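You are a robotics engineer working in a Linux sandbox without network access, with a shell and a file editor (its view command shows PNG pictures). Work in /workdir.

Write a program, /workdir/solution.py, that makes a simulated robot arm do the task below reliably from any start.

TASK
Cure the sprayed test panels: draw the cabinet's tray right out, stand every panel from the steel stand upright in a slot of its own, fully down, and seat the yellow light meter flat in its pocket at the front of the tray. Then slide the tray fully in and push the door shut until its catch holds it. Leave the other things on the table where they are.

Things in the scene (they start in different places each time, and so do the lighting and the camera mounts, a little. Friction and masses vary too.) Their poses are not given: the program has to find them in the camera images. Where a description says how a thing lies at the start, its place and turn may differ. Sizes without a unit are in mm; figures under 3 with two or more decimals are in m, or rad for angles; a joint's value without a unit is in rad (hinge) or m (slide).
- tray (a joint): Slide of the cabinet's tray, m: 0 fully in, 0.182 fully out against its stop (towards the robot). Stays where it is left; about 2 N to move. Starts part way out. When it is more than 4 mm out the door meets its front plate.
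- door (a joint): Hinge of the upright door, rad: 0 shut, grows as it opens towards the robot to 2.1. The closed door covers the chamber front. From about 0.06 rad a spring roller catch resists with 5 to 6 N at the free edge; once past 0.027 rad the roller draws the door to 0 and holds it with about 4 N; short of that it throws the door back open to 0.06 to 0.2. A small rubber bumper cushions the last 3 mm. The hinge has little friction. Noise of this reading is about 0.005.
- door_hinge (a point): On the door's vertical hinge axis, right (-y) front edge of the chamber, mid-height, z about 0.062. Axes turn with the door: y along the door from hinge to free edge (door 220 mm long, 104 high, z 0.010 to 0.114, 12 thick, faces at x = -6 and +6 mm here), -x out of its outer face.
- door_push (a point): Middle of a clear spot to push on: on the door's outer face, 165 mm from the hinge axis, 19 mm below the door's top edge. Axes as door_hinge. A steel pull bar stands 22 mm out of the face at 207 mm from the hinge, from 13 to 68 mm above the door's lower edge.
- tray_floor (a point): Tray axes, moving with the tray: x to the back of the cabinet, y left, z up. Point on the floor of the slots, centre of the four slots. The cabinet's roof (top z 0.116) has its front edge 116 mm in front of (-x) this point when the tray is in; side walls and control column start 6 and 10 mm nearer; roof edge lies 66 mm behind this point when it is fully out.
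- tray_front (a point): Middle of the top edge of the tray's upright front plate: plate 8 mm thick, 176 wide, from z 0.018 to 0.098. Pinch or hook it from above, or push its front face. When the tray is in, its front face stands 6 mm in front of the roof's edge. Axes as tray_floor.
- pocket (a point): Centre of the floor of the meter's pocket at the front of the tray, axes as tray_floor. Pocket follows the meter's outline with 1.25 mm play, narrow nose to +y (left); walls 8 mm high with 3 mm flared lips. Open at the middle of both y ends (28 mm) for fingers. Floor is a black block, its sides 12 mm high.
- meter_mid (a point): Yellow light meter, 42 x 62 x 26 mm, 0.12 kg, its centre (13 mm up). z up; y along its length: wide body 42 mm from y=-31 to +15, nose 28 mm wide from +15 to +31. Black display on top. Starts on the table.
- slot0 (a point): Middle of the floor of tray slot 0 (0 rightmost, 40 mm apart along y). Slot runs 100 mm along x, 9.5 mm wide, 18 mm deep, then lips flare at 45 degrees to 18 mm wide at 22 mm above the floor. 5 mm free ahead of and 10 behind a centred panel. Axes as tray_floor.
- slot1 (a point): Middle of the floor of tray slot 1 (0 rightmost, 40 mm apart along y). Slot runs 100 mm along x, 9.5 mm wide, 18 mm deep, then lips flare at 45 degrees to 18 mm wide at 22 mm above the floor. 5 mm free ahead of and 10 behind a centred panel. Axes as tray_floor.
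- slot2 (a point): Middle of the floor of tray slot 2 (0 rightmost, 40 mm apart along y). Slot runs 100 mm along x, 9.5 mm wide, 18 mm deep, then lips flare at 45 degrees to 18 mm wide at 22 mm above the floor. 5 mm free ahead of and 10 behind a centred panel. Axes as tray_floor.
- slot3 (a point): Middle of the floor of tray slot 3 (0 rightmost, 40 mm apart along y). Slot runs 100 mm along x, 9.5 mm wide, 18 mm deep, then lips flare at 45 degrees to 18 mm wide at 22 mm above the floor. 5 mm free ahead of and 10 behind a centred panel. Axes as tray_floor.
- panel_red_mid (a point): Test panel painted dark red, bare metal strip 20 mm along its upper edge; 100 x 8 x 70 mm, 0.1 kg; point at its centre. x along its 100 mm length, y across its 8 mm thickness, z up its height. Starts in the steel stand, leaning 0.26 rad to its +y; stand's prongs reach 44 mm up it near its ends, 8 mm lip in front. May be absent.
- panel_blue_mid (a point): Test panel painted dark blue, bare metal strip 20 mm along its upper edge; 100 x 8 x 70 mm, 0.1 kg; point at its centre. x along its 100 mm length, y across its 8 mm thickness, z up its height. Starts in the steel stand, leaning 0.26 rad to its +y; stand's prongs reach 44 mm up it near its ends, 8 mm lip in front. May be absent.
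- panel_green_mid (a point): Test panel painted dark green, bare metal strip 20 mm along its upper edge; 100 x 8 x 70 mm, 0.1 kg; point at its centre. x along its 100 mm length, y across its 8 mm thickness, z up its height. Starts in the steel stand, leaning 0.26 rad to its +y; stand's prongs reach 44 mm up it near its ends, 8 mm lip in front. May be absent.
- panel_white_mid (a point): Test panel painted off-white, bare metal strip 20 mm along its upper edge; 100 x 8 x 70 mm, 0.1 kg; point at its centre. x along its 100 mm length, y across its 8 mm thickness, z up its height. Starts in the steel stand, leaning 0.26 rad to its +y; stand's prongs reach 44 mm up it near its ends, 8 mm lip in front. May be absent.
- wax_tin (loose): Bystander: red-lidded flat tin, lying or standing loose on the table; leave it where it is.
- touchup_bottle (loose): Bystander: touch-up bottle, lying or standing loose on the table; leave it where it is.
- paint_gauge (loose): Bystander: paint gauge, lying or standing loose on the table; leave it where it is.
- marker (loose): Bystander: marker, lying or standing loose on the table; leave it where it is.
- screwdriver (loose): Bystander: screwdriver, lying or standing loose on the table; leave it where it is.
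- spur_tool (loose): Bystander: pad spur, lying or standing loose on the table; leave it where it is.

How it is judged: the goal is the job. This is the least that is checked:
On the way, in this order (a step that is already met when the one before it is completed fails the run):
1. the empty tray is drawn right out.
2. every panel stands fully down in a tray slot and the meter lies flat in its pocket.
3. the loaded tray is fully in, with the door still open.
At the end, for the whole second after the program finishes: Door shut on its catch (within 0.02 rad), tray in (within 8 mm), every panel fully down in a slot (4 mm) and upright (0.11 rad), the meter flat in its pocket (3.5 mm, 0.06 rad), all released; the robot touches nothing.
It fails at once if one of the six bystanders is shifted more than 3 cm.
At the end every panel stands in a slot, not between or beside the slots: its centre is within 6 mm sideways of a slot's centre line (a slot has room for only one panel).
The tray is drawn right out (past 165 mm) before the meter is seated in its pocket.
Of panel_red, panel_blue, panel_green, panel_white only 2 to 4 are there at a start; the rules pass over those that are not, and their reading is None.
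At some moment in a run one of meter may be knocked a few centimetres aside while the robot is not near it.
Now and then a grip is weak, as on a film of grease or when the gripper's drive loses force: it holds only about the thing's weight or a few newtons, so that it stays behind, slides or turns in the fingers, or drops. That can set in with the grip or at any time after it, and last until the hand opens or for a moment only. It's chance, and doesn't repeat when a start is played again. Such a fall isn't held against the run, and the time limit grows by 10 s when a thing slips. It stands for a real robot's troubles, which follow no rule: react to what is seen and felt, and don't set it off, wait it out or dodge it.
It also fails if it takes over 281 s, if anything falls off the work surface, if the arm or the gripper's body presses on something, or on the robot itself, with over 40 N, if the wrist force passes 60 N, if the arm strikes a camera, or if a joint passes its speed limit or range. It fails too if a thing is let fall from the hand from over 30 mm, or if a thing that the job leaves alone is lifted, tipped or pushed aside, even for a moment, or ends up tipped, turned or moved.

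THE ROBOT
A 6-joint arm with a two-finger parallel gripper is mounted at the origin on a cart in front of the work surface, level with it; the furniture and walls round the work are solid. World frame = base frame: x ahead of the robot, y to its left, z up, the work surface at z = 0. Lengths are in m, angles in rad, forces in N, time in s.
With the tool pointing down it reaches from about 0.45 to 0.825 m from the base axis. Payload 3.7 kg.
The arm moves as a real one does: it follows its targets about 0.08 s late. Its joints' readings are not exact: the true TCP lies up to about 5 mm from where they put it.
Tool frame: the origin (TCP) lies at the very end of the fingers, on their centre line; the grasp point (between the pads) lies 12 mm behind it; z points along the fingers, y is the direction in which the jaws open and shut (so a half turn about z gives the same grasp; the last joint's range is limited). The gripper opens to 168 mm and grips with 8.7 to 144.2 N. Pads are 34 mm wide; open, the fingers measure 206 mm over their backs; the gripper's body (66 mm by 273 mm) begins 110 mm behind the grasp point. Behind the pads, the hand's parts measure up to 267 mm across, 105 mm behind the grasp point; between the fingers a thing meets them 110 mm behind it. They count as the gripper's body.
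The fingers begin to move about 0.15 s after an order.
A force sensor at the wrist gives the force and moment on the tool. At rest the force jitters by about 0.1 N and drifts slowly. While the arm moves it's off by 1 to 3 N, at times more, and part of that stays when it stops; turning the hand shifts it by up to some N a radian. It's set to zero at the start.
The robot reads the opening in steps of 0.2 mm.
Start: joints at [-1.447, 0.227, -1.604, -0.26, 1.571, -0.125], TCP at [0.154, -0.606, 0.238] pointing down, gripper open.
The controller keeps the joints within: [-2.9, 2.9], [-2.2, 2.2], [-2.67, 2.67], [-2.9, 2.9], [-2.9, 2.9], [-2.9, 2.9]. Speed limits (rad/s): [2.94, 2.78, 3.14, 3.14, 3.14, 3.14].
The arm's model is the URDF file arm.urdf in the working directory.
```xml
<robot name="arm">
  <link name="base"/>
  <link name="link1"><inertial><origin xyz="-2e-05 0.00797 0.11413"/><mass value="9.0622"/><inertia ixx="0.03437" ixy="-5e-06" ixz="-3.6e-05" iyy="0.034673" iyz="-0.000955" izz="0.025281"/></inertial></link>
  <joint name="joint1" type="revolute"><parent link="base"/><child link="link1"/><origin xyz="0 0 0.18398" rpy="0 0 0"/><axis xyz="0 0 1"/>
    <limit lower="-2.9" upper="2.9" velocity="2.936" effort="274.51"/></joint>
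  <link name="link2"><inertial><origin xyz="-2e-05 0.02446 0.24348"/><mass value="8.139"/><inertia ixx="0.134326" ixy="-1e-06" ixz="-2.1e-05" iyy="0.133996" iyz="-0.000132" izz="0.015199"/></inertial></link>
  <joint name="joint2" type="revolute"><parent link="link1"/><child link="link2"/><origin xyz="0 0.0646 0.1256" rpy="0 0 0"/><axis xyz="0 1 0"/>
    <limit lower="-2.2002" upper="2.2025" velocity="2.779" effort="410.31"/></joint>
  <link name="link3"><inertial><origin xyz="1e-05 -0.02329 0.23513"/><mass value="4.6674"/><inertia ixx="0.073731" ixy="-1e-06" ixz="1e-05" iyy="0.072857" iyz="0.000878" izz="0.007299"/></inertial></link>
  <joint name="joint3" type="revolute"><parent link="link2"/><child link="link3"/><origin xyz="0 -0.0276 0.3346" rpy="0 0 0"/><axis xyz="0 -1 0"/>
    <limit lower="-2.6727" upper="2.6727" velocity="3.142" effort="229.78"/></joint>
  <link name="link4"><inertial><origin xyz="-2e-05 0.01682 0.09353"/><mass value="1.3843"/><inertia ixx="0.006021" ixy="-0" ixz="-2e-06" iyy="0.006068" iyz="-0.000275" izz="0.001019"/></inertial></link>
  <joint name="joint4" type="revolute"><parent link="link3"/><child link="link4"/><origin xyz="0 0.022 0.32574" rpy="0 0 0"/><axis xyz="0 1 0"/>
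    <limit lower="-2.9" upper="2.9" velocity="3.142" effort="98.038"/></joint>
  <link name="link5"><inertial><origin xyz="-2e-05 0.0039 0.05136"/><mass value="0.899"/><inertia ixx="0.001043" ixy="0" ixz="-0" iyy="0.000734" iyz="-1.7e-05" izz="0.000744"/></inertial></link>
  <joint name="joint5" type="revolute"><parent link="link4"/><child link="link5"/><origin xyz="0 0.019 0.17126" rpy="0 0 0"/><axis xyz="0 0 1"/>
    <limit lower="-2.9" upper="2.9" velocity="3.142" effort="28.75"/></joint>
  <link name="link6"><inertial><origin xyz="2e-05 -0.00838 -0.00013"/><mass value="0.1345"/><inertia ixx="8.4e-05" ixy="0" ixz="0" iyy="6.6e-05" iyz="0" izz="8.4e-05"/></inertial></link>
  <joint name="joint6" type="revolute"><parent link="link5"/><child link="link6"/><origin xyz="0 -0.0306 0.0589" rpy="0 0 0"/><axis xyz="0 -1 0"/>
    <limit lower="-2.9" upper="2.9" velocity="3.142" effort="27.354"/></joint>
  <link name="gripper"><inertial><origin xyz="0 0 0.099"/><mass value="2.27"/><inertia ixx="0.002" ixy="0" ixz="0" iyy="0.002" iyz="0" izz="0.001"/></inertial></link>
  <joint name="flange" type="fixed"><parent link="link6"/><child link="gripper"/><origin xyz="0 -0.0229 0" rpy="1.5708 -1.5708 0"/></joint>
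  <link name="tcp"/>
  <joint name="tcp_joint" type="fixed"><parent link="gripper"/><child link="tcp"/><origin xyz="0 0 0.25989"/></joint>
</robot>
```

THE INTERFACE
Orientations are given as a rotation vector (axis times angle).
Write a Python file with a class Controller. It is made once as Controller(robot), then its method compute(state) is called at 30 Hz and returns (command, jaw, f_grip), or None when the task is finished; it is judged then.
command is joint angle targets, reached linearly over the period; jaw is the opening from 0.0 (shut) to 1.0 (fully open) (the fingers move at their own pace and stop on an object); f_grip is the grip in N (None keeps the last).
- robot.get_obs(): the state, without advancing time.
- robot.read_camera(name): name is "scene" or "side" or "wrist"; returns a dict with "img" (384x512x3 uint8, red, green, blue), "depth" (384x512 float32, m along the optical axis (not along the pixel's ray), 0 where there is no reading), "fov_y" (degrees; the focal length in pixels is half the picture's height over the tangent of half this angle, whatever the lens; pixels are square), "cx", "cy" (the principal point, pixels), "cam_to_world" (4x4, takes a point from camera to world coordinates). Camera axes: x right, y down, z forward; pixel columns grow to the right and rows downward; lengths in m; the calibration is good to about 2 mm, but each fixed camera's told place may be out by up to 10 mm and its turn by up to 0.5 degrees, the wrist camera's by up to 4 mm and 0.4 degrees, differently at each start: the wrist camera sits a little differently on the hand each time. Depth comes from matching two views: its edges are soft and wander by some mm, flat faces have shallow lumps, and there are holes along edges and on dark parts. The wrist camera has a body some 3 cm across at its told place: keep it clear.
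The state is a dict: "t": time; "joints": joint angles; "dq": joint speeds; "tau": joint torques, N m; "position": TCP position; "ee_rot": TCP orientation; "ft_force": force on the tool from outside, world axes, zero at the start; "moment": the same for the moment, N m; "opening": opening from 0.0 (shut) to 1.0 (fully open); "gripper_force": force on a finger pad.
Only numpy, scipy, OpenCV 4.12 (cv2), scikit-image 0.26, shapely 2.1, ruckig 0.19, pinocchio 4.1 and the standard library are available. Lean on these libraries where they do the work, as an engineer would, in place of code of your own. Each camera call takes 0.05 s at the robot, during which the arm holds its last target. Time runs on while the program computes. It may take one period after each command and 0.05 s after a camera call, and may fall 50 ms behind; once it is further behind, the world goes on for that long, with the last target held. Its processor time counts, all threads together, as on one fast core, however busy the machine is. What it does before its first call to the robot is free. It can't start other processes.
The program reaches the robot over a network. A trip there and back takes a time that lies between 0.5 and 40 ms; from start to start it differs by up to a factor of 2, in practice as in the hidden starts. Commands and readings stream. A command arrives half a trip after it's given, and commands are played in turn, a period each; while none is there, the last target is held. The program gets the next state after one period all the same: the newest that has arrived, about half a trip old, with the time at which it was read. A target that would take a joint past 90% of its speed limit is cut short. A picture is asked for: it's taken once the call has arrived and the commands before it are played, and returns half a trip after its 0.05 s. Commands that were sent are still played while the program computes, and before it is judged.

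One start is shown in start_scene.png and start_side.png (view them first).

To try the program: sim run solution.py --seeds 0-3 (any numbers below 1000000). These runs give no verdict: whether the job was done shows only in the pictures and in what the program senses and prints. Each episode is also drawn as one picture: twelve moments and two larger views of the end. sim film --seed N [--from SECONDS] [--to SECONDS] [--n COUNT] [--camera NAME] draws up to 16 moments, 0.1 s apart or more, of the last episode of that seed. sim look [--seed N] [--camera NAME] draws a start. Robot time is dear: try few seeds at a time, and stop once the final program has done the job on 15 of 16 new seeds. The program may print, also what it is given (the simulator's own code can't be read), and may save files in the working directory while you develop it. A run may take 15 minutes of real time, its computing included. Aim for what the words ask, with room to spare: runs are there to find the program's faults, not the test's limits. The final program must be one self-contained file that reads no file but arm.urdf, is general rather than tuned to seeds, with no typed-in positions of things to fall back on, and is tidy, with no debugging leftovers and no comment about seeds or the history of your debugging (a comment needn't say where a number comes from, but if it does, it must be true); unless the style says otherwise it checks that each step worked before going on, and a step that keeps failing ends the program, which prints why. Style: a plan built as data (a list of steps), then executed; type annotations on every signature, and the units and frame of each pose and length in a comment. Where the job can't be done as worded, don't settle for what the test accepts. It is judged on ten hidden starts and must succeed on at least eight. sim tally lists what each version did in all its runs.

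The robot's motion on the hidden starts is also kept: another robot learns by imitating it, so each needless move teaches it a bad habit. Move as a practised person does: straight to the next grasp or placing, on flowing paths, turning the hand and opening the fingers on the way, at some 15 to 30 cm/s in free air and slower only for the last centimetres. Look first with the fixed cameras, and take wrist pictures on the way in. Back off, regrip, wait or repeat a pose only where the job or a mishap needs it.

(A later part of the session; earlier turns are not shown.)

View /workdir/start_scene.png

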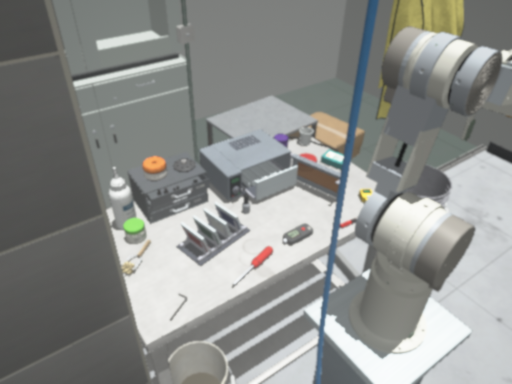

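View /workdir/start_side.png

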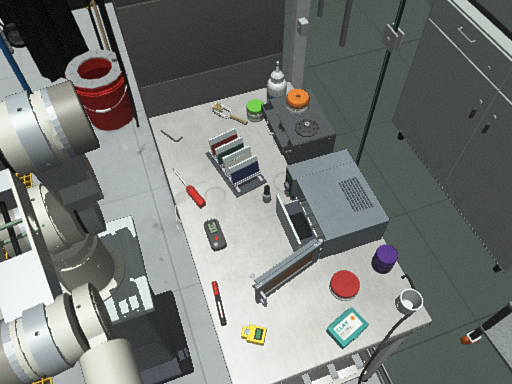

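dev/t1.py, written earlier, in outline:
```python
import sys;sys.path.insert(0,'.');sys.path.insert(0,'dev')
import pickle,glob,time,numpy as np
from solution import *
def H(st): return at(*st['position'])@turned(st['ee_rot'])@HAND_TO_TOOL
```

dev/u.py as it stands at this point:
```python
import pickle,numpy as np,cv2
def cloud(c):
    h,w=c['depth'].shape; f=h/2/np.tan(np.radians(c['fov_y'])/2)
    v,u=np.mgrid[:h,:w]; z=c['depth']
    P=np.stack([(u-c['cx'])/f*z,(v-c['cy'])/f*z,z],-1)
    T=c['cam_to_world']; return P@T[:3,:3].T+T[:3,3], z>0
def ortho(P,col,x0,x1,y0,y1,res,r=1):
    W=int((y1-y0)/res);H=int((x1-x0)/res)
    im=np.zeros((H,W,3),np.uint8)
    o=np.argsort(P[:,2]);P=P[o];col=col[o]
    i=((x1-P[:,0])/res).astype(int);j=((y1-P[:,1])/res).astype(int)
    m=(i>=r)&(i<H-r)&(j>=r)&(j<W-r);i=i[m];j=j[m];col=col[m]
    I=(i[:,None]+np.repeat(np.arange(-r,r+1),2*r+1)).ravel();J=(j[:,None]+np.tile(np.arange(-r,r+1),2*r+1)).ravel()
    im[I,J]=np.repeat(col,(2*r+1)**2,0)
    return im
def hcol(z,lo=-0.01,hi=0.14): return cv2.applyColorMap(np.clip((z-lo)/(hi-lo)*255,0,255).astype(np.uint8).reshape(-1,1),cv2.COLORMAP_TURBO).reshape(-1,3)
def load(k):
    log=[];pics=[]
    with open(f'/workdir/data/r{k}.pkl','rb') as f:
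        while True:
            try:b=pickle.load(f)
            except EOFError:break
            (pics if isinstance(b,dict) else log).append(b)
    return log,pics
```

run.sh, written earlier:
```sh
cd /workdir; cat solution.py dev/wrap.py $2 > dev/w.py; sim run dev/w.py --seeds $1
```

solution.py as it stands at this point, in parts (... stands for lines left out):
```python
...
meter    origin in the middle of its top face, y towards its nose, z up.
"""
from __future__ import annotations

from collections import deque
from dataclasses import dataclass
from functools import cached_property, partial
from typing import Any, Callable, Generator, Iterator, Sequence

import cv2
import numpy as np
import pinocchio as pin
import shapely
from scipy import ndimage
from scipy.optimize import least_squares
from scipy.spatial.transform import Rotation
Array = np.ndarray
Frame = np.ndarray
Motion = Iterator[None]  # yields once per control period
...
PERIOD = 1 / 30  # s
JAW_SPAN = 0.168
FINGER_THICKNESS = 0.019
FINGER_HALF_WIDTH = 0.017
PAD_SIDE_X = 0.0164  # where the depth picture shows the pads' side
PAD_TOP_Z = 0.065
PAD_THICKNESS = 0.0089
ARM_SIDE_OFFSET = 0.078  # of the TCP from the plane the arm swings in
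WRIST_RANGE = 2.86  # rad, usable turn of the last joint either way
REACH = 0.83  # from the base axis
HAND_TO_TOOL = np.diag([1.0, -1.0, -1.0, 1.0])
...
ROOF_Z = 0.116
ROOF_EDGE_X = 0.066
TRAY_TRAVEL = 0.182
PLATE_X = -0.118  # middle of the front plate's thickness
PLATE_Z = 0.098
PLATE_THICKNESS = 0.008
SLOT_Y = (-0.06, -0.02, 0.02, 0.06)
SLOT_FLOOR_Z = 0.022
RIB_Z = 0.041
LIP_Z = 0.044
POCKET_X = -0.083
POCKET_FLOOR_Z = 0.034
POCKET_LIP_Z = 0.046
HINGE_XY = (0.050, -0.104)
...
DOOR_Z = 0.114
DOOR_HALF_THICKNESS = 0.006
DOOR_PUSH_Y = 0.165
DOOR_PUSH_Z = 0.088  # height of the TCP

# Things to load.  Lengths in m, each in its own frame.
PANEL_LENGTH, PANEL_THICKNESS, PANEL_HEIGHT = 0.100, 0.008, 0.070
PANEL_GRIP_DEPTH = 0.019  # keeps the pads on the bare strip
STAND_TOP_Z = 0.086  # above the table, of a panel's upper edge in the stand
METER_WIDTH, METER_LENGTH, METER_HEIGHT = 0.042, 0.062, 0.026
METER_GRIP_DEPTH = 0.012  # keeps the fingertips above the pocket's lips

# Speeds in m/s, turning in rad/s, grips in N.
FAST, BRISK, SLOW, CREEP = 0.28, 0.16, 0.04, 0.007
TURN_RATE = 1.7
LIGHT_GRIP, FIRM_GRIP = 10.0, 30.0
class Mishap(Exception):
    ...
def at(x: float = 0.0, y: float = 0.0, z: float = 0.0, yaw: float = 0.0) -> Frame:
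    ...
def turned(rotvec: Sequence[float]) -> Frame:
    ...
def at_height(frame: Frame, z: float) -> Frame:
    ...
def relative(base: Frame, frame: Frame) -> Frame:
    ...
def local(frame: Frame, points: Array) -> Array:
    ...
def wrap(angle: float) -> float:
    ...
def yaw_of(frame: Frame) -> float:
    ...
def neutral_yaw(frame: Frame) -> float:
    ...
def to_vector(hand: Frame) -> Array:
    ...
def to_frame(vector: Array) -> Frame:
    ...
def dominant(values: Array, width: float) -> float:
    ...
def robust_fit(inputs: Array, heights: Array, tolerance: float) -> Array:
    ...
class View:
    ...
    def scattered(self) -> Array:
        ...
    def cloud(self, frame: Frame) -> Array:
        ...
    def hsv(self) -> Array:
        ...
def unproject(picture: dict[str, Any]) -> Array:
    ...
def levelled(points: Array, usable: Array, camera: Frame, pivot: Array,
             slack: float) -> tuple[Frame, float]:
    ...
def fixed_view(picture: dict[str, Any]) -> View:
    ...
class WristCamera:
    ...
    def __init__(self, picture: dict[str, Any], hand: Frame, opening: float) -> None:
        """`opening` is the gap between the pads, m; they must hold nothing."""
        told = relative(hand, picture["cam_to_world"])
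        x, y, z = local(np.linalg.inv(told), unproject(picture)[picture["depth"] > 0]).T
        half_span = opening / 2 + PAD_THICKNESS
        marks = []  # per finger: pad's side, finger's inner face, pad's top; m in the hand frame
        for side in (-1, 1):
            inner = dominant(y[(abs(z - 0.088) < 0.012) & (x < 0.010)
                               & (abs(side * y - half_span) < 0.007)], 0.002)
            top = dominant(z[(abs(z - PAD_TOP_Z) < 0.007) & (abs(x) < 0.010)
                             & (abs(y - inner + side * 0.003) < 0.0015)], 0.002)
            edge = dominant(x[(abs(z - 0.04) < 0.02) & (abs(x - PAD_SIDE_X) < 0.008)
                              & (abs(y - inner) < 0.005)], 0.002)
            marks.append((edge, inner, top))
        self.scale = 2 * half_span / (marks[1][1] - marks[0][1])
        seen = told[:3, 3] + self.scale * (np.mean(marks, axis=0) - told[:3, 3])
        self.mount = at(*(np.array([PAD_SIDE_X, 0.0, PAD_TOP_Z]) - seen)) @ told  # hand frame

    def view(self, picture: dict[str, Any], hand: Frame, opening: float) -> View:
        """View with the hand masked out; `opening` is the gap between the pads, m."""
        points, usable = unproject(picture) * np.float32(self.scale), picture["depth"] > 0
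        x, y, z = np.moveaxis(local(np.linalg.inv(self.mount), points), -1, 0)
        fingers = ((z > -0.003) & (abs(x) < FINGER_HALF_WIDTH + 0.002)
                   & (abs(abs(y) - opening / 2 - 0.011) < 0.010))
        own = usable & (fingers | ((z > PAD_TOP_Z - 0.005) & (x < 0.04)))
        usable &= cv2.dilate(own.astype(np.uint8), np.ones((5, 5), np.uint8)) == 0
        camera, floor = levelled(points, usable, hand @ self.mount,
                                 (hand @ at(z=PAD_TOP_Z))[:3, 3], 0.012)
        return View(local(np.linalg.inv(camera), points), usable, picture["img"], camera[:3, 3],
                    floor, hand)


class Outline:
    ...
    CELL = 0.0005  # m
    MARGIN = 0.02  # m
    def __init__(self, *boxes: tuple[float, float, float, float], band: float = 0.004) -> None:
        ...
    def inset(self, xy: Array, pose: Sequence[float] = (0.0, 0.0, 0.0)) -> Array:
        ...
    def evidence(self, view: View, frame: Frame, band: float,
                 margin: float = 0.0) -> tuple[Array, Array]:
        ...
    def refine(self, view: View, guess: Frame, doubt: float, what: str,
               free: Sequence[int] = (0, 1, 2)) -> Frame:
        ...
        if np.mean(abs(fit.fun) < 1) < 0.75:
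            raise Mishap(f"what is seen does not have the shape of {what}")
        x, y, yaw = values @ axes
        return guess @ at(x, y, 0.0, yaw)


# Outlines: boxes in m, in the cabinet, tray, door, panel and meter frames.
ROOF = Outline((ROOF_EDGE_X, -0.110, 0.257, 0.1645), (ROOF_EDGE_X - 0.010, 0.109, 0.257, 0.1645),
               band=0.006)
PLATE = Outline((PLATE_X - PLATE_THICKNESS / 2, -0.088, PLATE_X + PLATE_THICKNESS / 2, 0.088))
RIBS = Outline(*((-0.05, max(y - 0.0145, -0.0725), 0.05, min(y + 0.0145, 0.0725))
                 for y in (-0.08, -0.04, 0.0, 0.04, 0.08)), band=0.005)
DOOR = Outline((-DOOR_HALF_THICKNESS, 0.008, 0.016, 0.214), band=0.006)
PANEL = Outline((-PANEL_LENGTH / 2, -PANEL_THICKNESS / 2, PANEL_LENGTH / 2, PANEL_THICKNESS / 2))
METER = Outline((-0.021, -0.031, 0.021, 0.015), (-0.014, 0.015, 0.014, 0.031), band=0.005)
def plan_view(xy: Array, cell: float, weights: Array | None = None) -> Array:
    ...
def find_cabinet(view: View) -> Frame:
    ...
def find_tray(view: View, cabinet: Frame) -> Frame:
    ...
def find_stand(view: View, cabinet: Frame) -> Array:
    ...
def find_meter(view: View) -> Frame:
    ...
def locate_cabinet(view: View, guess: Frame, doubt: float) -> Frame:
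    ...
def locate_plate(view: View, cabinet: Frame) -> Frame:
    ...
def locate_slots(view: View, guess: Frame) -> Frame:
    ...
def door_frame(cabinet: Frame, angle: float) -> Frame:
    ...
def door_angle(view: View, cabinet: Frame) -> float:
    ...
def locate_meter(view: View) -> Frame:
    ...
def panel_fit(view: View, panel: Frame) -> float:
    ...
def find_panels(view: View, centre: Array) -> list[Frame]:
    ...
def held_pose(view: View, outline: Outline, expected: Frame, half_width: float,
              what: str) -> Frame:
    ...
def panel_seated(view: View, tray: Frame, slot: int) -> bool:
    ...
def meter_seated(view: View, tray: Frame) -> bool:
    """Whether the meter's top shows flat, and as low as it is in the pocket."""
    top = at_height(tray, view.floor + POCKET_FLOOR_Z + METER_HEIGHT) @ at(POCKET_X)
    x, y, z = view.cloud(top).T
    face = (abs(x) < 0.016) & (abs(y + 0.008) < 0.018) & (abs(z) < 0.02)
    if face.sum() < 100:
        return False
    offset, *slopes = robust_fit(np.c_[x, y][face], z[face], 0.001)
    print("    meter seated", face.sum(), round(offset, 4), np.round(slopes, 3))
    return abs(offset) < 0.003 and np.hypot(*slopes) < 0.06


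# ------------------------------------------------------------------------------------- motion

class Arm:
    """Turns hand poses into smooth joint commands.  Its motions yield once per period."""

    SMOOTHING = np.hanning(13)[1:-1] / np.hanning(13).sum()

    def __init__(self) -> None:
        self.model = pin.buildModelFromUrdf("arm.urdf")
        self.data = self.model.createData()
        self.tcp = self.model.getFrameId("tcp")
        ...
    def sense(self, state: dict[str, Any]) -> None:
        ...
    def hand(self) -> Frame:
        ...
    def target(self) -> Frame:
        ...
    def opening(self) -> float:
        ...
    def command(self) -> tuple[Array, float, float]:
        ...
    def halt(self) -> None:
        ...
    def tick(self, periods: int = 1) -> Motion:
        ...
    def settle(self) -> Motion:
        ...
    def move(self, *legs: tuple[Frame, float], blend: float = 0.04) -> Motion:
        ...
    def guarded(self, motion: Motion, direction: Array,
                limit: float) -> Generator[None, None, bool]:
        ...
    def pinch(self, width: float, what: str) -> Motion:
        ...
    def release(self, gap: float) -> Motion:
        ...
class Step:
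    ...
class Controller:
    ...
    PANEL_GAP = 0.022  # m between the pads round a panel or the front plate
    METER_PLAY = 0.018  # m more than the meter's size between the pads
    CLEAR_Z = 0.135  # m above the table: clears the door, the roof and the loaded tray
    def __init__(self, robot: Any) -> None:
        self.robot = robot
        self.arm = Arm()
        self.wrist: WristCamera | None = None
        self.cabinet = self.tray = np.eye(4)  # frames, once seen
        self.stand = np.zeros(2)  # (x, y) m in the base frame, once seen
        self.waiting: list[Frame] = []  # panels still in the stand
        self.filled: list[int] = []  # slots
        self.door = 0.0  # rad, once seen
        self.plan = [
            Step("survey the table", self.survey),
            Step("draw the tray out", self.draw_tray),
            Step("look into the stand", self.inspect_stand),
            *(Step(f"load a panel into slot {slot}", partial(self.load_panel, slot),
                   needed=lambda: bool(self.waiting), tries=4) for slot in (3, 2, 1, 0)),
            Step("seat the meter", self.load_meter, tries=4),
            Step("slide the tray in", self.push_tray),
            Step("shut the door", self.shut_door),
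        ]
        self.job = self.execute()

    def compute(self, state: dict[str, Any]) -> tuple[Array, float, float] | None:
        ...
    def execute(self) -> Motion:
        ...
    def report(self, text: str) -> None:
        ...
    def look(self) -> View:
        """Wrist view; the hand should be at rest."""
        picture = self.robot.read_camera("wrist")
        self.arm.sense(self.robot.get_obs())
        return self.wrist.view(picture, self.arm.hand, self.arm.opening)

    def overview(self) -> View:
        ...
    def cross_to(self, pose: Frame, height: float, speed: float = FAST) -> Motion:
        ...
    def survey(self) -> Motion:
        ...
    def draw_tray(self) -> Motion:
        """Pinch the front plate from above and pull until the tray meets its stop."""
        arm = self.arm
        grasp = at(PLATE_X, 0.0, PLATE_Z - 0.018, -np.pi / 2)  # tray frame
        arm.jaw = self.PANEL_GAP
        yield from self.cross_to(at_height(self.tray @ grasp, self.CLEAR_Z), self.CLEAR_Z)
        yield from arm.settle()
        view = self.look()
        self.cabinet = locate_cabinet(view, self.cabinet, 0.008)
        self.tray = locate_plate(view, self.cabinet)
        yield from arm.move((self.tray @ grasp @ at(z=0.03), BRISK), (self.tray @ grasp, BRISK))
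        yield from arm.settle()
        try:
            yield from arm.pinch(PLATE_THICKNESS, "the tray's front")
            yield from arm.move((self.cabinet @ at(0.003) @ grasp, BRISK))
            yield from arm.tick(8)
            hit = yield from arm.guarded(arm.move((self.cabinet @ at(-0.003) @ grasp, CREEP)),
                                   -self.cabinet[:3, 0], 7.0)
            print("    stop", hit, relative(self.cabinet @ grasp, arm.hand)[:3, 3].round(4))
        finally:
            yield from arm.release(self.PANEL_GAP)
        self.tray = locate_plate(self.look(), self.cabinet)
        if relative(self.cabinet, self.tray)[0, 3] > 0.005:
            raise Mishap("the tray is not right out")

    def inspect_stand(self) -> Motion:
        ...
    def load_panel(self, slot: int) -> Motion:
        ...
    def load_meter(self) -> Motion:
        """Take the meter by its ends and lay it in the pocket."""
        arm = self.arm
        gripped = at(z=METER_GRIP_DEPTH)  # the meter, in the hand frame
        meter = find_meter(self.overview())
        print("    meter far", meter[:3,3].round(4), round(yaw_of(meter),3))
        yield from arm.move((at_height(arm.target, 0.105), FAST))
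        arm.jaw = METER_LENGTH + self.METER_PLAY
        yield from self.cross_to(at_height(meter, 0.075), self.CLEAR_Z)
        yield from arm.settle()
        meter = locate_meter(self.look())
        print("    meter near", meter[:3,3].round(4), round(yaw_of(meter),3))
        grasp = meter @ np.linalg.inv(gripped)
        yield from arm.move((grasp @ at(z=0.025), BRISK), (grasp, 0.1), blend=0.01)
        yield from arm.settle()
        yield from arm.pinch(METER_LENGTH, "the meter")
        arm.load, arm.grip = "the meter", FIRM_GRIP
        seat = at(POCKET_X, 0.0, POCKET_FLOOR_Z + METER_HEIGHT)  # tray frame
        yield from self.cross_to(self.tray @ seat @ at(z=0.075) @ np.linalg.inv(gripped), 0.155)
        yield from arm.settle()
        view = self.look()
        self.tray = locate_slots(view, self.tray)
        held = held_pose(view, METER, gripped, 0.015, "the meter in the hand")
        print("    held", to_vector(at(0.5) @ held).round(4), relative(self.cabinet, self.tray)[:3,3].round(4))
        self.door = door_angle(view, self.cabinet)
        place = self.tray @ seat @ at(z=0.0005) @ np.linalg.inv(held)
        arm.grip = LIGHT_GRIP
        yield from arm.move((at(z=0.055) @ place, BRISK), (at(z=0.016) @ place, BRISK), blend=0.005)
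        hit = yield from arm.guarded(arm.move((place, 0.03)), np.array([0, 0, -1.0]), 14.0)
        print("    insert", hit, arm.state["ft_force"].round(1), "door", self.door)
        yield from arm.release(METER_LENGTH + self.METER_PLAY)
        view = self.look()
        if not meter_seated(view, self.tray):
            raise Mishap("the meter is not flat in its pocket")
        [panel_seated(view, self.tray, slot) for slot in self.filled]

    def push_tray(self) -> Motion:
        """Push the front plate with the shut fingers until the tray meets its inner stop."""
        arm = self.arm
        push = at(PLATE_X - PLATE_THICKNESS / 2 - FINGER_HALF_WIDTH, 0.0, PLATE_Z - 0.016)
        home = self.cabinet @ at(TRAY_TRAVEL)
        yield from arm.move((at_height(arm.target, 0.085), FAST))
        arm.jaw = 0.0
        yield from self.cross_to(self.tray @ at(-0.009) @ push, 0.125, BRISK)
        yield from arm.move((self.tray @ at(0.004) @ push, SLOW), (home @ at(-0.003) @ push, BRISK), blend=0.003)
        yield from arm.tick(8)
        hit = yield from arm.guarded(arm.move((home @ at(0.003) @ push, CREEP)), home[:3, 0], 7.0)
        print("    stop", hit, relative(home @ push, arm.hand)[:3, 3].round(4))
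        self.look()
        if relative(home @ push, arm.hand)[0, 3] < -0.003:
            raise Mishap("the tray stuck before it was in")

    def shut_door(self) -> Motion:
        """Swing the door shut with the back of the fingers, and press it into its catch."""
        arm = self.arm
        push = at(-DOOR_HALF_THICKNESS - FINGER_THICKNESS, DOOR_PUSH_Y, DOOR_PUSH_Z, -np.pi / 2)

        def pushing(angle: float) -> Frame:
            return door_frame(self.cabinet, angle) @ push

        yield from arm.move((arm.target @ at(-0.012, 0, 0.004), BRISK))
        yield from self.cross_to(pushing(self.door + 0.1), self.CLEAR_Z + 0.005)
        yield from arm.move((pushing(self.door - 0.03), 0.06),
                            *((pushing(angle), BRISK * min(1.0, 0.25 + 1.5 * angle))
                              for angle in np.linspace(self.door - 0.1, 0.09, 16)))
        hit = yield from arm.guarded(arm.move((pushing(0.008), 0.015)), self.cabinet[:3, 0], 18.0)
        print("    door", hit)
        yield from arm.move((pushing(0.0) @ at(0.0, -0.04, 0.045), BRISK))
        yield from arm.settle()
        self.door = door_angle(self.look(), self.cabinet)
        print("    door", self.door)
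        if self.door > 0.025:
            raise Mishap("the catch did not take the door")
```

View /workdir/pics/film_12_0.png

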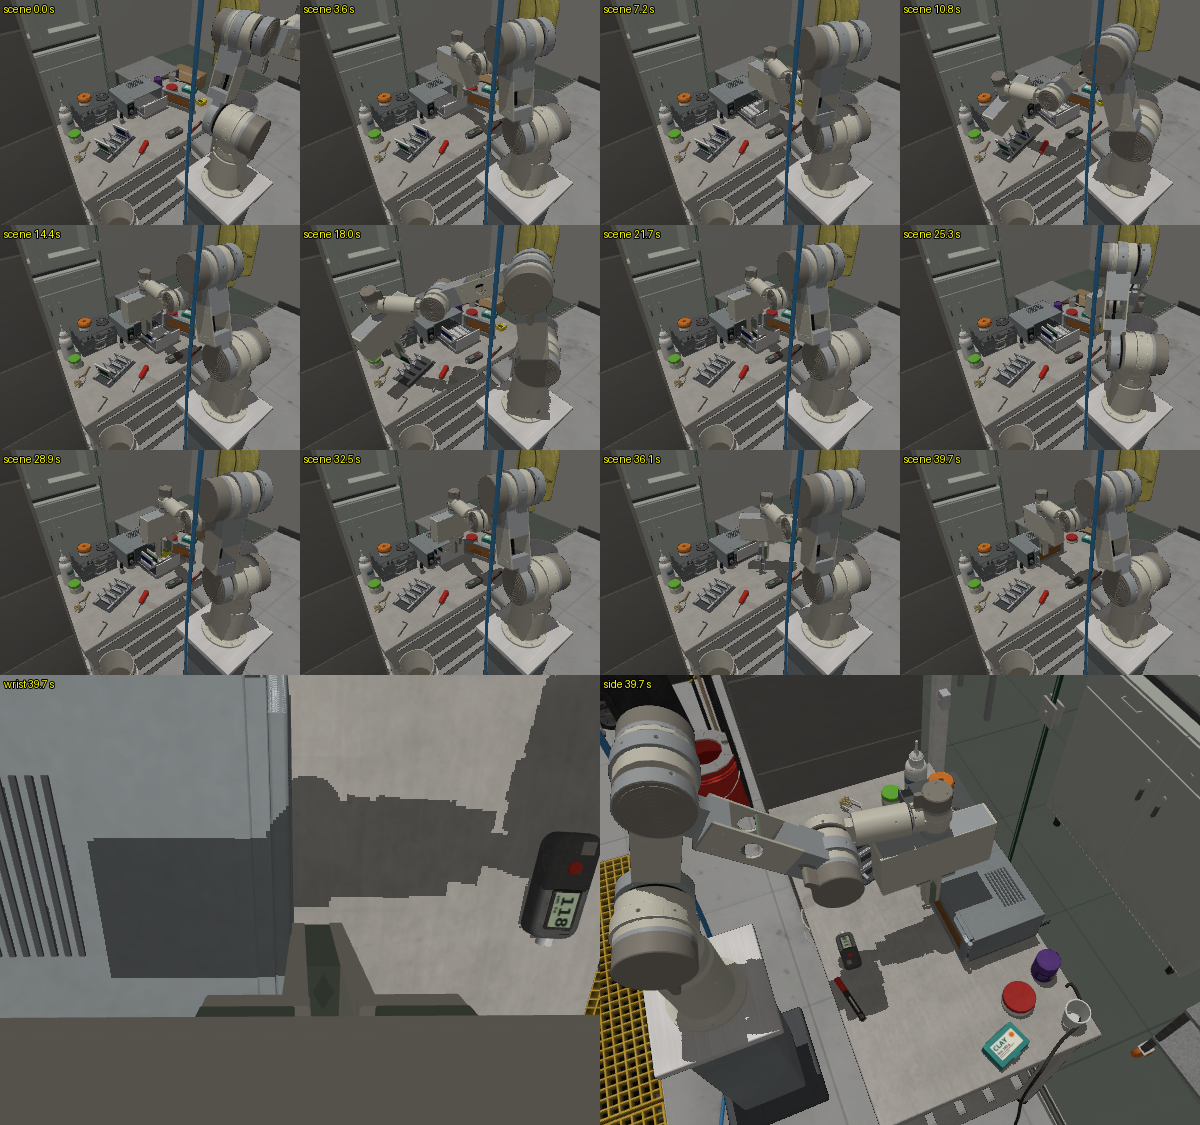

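```bash
cd /workdir; cat > dev/id.py <<'E'
from t1 import *
from u import load,ortho,hcol
from scipy import signal
log,pics=load(27194)
t=np.array([l[0]['t'] for l in log]);q=np.array([l[0]['joints'] for l in log]);c=np.array([l[1][0] for l in log])
T=np.arange(0.5,38,1/120)
for j in range(6):
    Q=np.interp(T,t,q[:,j]);
    def sim(p):
        C=np.interp(T-p[0],t,c[:,j]);b,a,_=signal.cont2discrete(([p[3]*p[1]**2,p[1]**2],[1,2*p[2]*p[1],p[1]**2]),1/120,'bilinear')
        return signal.lfilter(b[0],a,C-C[0])+C[0]-Q
    r=least_squares(sim,[.05,15,.6,.02]);print(j,r.x,r.fun.std())
for p in pics:
    if p['name']=='wrist':
        i=np.argmin(abs(t-p['st']['t']));print(round(p['st']['t'],2),(p['st']['position']-log[i-1][2][:3])*1e3,abs(p['st']['dq']).max().round(4),(relative(H(p['st']),p['cam_to_world'])[:3,3]*1e3).round(1))
W=[p for p in pics if p['name']=='wrist'];w=WristCamera(W[0],H(W[0]['st']),W[0]['st']['opening']*.168);print(w.scale,w.mount[:3,3])
ims=[]
for p in W:
    if 22<p['st']['t']<31:
        v=w.view(p,H(p['st']),p['st']['opening']*.168);F=H(p['st']);P=v.cloud(F);z0=np.median(P[(abs(P[:,0])<.015)&(abs(P[:,1])<.02),2]);a=(-.05,.05,-.05,.05,.0002)
        ims.append(np.vstack([ortho(P,hcol(P[:,2]-z0,-.005,.005),*a,r=2),cv2.resize(p['img'][110:300,170:360,::-1],(500,500))]))
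cv2.imwrite('pics/m.png',np.hstack(ims))
E
python dev/id.py
```

View /workdir/pics/m.png

```text
0 [ 0.0856 15.9457  0.7229  0.0634] 0.0005743695338650552
1 [ 0.0895 16.441   0.6108  0.0501] 0.0012462359050420748
2 [ 0.0876 19.955   0.9214  0.066 ] 0.001043819497976425
3 [ 0.0818 57.8961  1.7234  0.0287] 0.0009094926258249389
4 [-0.0337 35.7118  1.62   -0.0629] 0.0008978618496450956
5 [ 0.0824 47.6873  1.4722  0.0322] 0.0004360377183981149
0.0 [-442.7393 -608.2456  148.8425] 0.0017 [ 95.4  11.4 220.4]
3.27 [-1.1914 -2.9583  5.1257] 0.0185 [ 94.5  11.7 219.4]
7.1 [ 0.3621  0.3345 -9.6766] 0.0052 [ 95.4  11.5 220.5]
9.1 [ 0.1036 -0.6738  0.2819] 0.0185 [ 95.   12.2 219.6]
12.81 [0.1335 0.274  1.1535] 0.0317 [ 95.4  11.2 218.8]
14.56 [ 0.0701  0.1406 -9.2435] 0.0016 [ 95.4  11.4 220.3]
19.85 [0.2563 0.0071 1.3442] 0.029 [ 95.4  11.1 218.9]
21.59 [ 0.0875 -0.0013  0.0736] 0.0016 [ 95.4  11.4 220.3]
24.37 [-0.6416 -0.1334  6.8438] 0.038 [ 95.5  11.4 219. ]
28.59 [-0.6272 -0.2522 -0.3373] 0.0286 [ 95.4  11.5 219.3]
30.2 [ -0.0997   0.058  -10.9651] 0.0044 [ 95.4  11.4 220.4]
33.29 [ 6.0763 -0.0354 -2.357 ] 0.0184 [ 95.1  11.5 220.8]
38.35 [-0.4335  0.1451 -1.1721] 0.0333 [ 95.3  11.4 221.8]
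1.005166818522253 [0.0977 0.0129 0.22  ]
```

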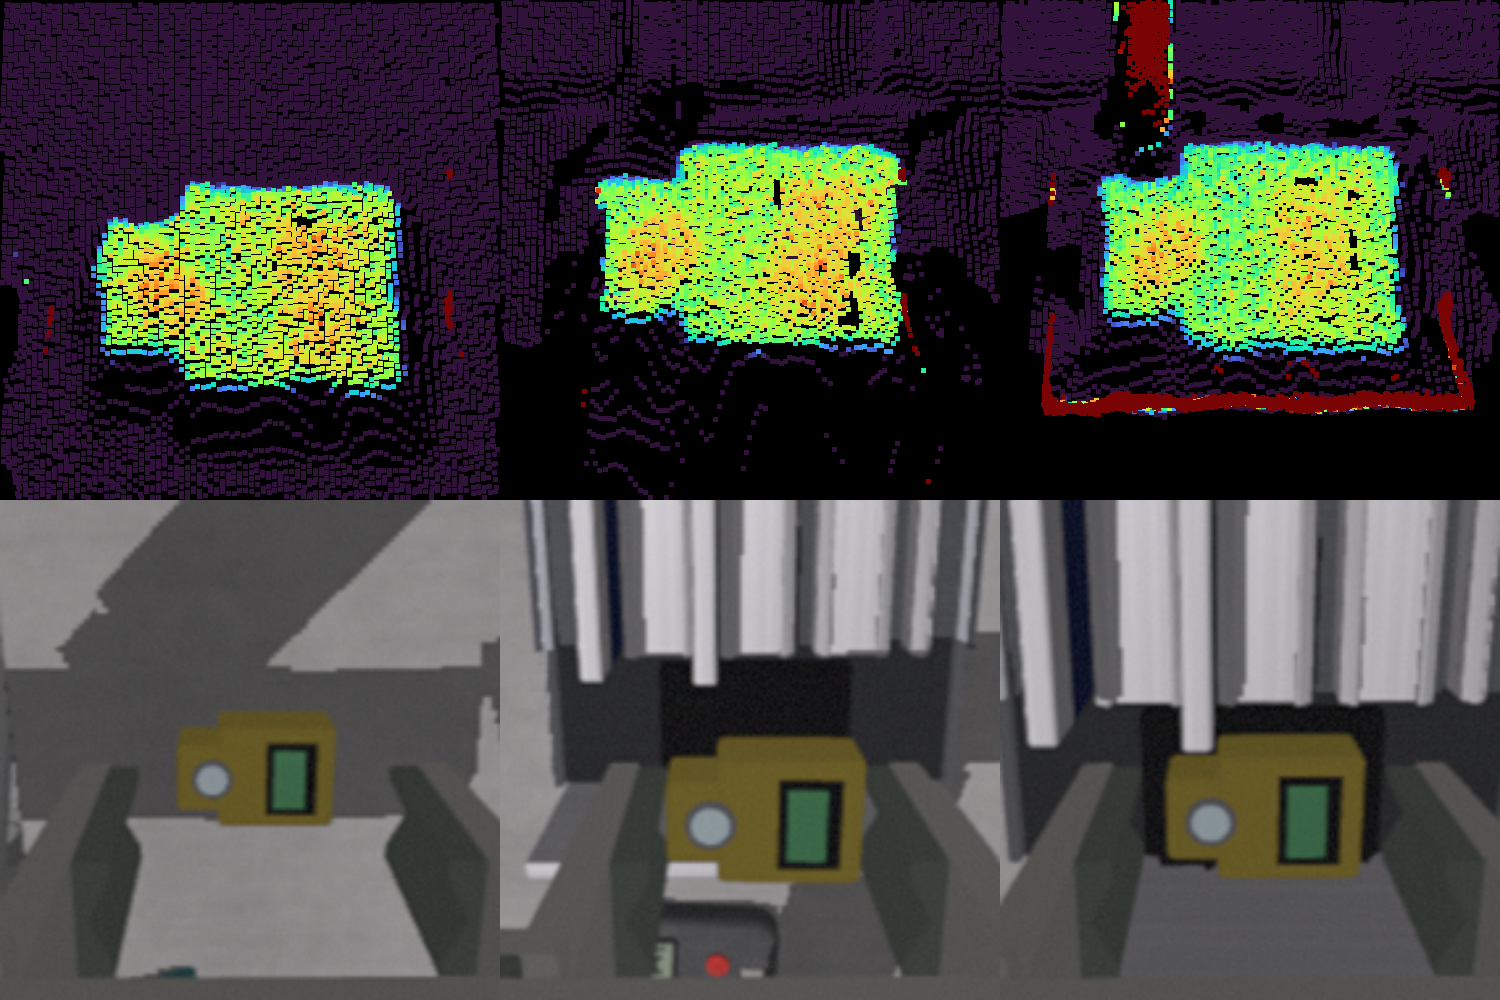

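```bash
cd /workdir; python - <<'E'
s=open('solution.py').read()
def rep(a,b):
    global s
    assert s.count(a)==1,(s.count(a),a); s=s.replace(a,b)
rep("SMOOTHING = np.hanning(13)[1:-1] / np.hanning(13).sum()","SMOOTHING = np.convolve(np.ones(12) / 12, np.ones(3) / 3)")
rep("STAND_TOP_Z = 0.086","STAND_TOP_Z = 0.091")
rep("""ROOF = Outline((ROOF_EDGE_X, -0.110, 0.257, 0.1645), (ROOF_EDGE_X - 0.010, 0.109, 0.257, 0.1645),
               band=0.006)""","""ROOF = Outline((0.067, -0.110, 0.258, 0.1645), (0.057, 0.109, 0.258, 0.1645), band=0.006)""")
rep('''        told = relative(hand, picture["cam_to_world"])
''','''        told = self.told = relative(hand, picture["cam_to_world"])  # hand frame
''')
rep('''    def view(self, picture: dict[str, Any], hand: Frame, opening: float) -> View:
        """View with the hand masked out; `opening` is the gap between the pads, m."""
''','''    def view(self, picture: dict[str, Any], opening: float) -> View:
        """View with the hand masked out; `opening` is the gap between the pads, m."""
        hand = picture["cam_to_world"] @ np.linalg.inv(self.told)
''')
rep('''        picture = self.robot.read_camera("wrist")
        self.arm.sense(self.robot.get_obs())
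        return self.wrist.view(picture, self.arm.hand, self.arm.opening)''','''        return self.wrist.view(self.robot.read_camera("wrist"), self.arm.opening)''')
rep("self.cabinet @ at(-0.003) @ grasp","self.cabinet @ at(-0.005) @ grasp")
rep("home @ at(0.003) @ push","home @ at(0.005) @ push")
rep("""        self.look()
        if relative""","        if relative")
rep('''        hit = yield from arm.guarded(arm.move((pushing(0.008), 0.015)), self.cabinet[:3, 0], 18.0)
        print("    door", hit)
''','''        start, peak = arm.state["ft_force"], 0.0
        for _ in chain(arm.move((pushing(-0.004), 0.012)), arm.settle()):
            yield
            force = (start - arm.state["ft_force"]) @ self.cabinet[:3, 0]
            peak = max(peak, force)
            if force > 35.0 or (peak > 5.0 and force < 0.3 * peak):
                arm.halt()
                break
        print("    door", peak, force, relative(pushing(0.0), arm.hand)[:3, 3].round(4))
''')
rep("from typing","from itertools import chain\nfrom typing")
rep("place = self.tray @ seat @ at(z=0.0005) @ np.linalg.inv(held)","place = self.tray @ seat @ at(z=0.0012) @ np.linalg.inv(held)")
rep('''self.shut_door),''','''self.shut_door, tries=1),''')
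open('solution.py','w').write(s)
E
sed -i "s/w.view(p,H(p\['st'\]),/w.view(p,/" dev/*.py; bash dev/run.sh 1-4
```

```text
seed 1: stopped at 24.32 s: the arm or the gripper's body pressed on something with over 40 N (gripper body/arm wrist3 on pillar_c0) (24.32 s, 0.28 s of it while the program computed)
  peaks (forces smoothed over 0.04 s; joint_speed as a share of its limit): {'wrist_N': 67.32, 'joint_speed': 0.21}
  printed:
    rec 28964
      0.4 s  survey the table: done
        pinch 11 0.0079 10.0 [-1.  -0.3 -1.3]
        stop True [0.0004 0.0001 0.0005]
      6.7 s  draw the tray out: done
        panels [(array([0.5065, 0.2993, 0.0917]), 0.052, np.float64(-0.26)), (array([0.5022, 0.3434, 0.0916]), 0.044, np.float64(-0.26)), (array([0.5007, 0.3881, 0.0916]), 0.042, np.float64(-0.26))]
      9.1 s  look into the stand: done
        pinch 11 0.0079 10.0 [-2.7  1.3  5.2]
        held [ 0.4981 -0.      0.019  -0.     -0.      0.009 ] [ 0.0003  0.0003 -0.    ] [ 5.936e-01 -8.700e-02  3.000e-04] 0.0353
        insert False [-0.1  0.6 -1. ]
        seated 3 717 -0.0003 0.001
     14.9 s  load a panel into slot 3: done
        pinch 11 0.0079 10.0 [0.3 1.3 2.7]
        held [ 0.5    -0.      0.0196 -0.      0.      0.011 ] [ 0.0002  0.0008 -0.    ] [ 5.942e-01 -8.760e-02  3.000e-04] 0.0379
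        insert False [ 0.2  0.8 -1.1]
        seated 2 713 -0.0002 0.002
     22.2 s  load a panel into slot 2: done
seed 2: ran (46.4 s, 0.17 s of it while the program computed)
  peaks (forces smoothed over 0.04 s; joint_speed as a share of its limit): {'wrist_N': 19.17, 'joint_speed': 0.41}
  printed:
    rec 29582
      0.3 s  survey the table: done
        pinch 11 0.0079 10.0 [ 0.5 -1.5 -0.6]
        stop True [ 0.0012 -0.0001  0.0003]
      6.9 s  draw the tray out: done
        panels [(array([0.5256, 0.2096, 0.0913]), 0.327, np.float64(-0.26)), (array([0.4963, 0.2933, 0.0915]), 0.341, np.float64(-0.26)), (array([0.4832, 0.3358, 0.0912]), 0.343, np.float64(-0.26))]
      8.9 s  look into the stand: done
        pinch 11 0.0079 10.0 [ 0.1  0.6 -0.3]
        held [ 0.5021 -0.      0.0162  0.     -0.      0.0185] [ 0.0005  0.0007 -0.    ] [ 5.761e-01 -6.100e-02 -1.000e-04] -0.0449
        insert True [-1.7  0.8 14.6]
        seated 3 705 0.0006 0.031
     14.3 s  load a panel into slot 3: done
        pinch 11 0.0081 10.0 [ 0.2  2.3 -1.4]
        held [ 0.5003 -0.      0.0198  0.      0.      0.0124] [0.0053 0.0009 0.    ] [ 5.765e-01 -6.130e-02  1.000e-04] -0.0416
        insert False [-0.1  0.2 -0.6]
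        seated 2 723 -0.0002 0.003
     21.1 s  load a panel into slot 2: done
        pinch 11 0.0081 10.0 [ 0.4  2.8 -1.2]
        held [ 0.5002  0.      0.0202  0.     -0.      0.0153] [ 0.003   0.0008 -0.    ] [ 0.5769 -0.0606 -0.    ] -0.0445
        insert False [-0.7 -0.9 -0.8]
        seated 1 736 -0.0002 -0.003
     28.6 s  load a panel into slot 1: done
        meter far [ 0.4344 -0.3196  0.026 ] 0.335
        meter near [ 0.4277 -0.3288  0.0261] 0.355
        pinch 12 0.0619 10.0 [0.4 0.  0.1]
        held [ 0.5002 -0.      0.0125  0.     -0.      0.0043] [ 0.0025 -0.0003 -0.0002]
        insert False [ 1.7  0.2 -0.6] door 1.8083367487784152
        meter seated 1552 0.0003 [-0.004 -0.03 ]
        seated 3 1138 -0.0001 0.001
        seated 2 1240 -0.0 -0.001
        seated 1 1273 -0.0001 0.001
     36.1 s  seat the meter: done
        stop True [-0.0004 -0.0001  0.0006]
     39.4 s  slide the tray in: done
        door 17.21352030538409 4.877258080047645 [ 0.0012 -0.005   0.0002]
     45.0 s  shut the door: what is seen does not have the shape of the door
     45.0 s  giving up: could not shut the door in 1 tries
seed 3: ran (46.58 s, 0.13 s of it while the program computed)
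  peaks (forces smoothed over 0.04 s; joint_speed as a share of its limit): {'wrist_N': 29.42, 'joint_speed': 0.41}
  printed:
    rec 27147
      0.3 s  survey the table: done
        pinch 11 0.0079 10.0 [-1.2 -0.9 -1.4]
        stop True [0.0009 0.0003 0.0003]
      6.6 s  draw the tray out: done
        panels [(array([0.4908, 0.1947, 0.0914]), 0.216, np.float64(-0.26)), (array([0.4786, 0.237 , 0.0914]), 0.202, np.float64(-0.26)), (array([0.4602, 0.3245, 0.0915]), 0.213, np.float64(-0.26))]
      8.7 s  look into the stand: done
        pinch 11 0.0079 10.0 [-0.6  0.1  0.4]
        held [ 0.4985 -0.      0.0196 -0.     -0.      0.0084] [0.     0.0003 0.    ] [ 5.859e-01 -9.150e-02  2.000e-04] -0.0086
        insert False [-0.2  0.  -1.2]
        seated 3 743 -0.0002 0.001
     14.2 s  load a panel into slot 3: done
        pinch 11 0.0081 10.0 [ 0.4  2.  -2.3]
        held [ 0.5017  0.      0.0199  0.     -0.      0.0065] [ 0.0001  0.0004 -0.    ] [ 5.863e-01 -9.160e-02  3.000e-04] -0.0073
        insert False [-0.2 -0.1 -1.1]
        seated 2 736 -0.0001 0.002
     21.0 s  load a panel into slot 2: done
        pinch 11 0.0081 10.0 [ 0.5  2.1 -1.7]
        held [ 0.501  -0.      0.0198 -0.     -0.      0.0072] [ 0.0001  0.0015 -0.    ] [ 5.866e-01 -9.220e-02  2.000e-04] -0.0053
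        insert False [-0.1 -0.  -1.2]
        seated 1 735 -0.0001 0.002
     28.6 s  load a panel into slot 1: done
        meter far [ 0.5003 -0.3743  0.026 ] 0.159
        meter near [ 0.4975 -0.3691  0.0264] 0.154
        pinch 12 0.0621 10.0 [ 0.1 -0.2 -0.2]
        held [ 0.5004 -0.      0.0126 -0.     -0.      0.0071] [ 0.0001  0.0007 -0.0001]
        insert False [ 5.5 -0.4  2.6] door 1.93329678468318
        meter seated 1544 0.0003 [-0.008 -0.021]
        seated 3 1133 -0.0001 0.002
        seated 2 1267 -0.0001 -0.001
        seated 1 1248 -0.0002 -0.002
     36.1 s  seat the meter: done
        stop True [-0.0002 -0.0003  0.0006]
     39.4 s  slide the tray in: done
        door 25.888913018452218 7.575953065032848 [ 0.0011 -0.0051  0.0002]
     45.2 s  shut the door: what is seen does not have the shape of the door
     45.2 s  giving up: could not shut the door in 1 tries
seed 4: stopped at 35.38 s: the program stopped with an error, or used up its computing time (35.38 s, 0.16 s of it while the program computed)
  peaks (forces smoothed over 0.04 s; joint_speed as a share of its limit): {'wrist_N': 17.66, 'joint_speed': 0.37}
  printed:
    Traceback (most recent call last):
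      File "/workdir/dev/w.py", line 920, in compute
        out=super().compute(st); s._r.buf.append((st,out,s.arm.goal)); return out
      File "/workdir/dev/w.py", line 704, in compute
        next(self.job)
        ~~~~^^^^^^^^^^
      File "/workdir/dev/w.py", line 715, in execute
        yield from step.action()
      File "/workdir/dev/w.py", line 792, in load_panel
        grasp = self.waiting[0] @ np.linalg.inv(gripped)
                ~~~~~~~~~~~~^^^
    IndexError: list index out of range
    rec 27847
      0.3 s  survey the table: done
        pinch 11 0.0079 10.0 [-0.7 -0.3 -1.1]
        stop True [ 0.0008 -0.0005  0.0003]
      6.8 s  draw the tray out: done
        panels [(array([0.4946, 0.1993, 0.0914]), -0.429, np.float64(-0.26)), (array([0.5167, 0.2376, 0.0914]), -0.439, np.float64(-0.26)), (array([0.5343, 0.2784, 0.0915]), -0.43, np.float64(-0.26)), (array([0.5494, 0.3208, 0.0914]), -0.422, np.float64(-0.26))]
      8.7 s  look into the stand: done
        pinch 11 0.0079 10.0 [-3.3  0.1  6.6]
        held [ 0.5023  0.      0.0192 -0.      0.      0.0054] [0.0001 0.0007 0.    ] [ 5.764e-01 -7.200e-02  1.000e-04] 0.0339
        insert False [ 0.4 -0.2 -1.2]
        seated 3 664 -0.0002 0.01
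     14.2 s  load a panel into slot 3: done
        pinch 11 0.0079 10.0 [ 0.1 -0.   3. ]
        held [ 0.4982  0.      0.0194 -0.      0.      0.001 ] [ 0.0002  0.0005 -0.    ] [ 5.766e-01 -7.180e-02  1.000e-04] 0.0347
        insert False [ 0.6 -0.1 -0.9]
        seated 2 684 -0.0002 0.004
     20.7 s  load a panel into slot 2: done
        pinch 11 0.0079 10.0 [ 0.8 -0.1  2.2]
        held [ 0.4988 -0.      0.0196 -0.      0.      0.0045] [0.0002 0.0017 0.    ] [ 5.768e-01 -7.190e-02  1.000e-04] 0.0354
        insert False [-0.2 -4.3  1. ]
        seated 1 729 -0.0002 0.007
     27.7 s  load a panel into slot 1: done
        pinch 11 0.0079 10.0 [1.2 0.2 1. ]
        held [ 0.5007  0.      0.0199 -0.     -0.      0.0055] [ 0.0002  0.0025 -0.    ] [ 0.5769 -0.0716  0.    ] 0.035
        insert False [-0.4 -5.2  2. ]
        seated 0 547 -0.0059 0.016
     35.3 s  load a panel into slot 0: the panel is not fully down in its slot
seed 1 drawn, picture: /workdir/pics/film_16_1.png
seed 2 drawn, picture: /workdir/pics/film_16_2.png
seed 3 drawn, picture: /workdir/pics/film_16_3.png
seed 4 drawn, picture: /workdir/pics/film_16_4.png
4 run
```

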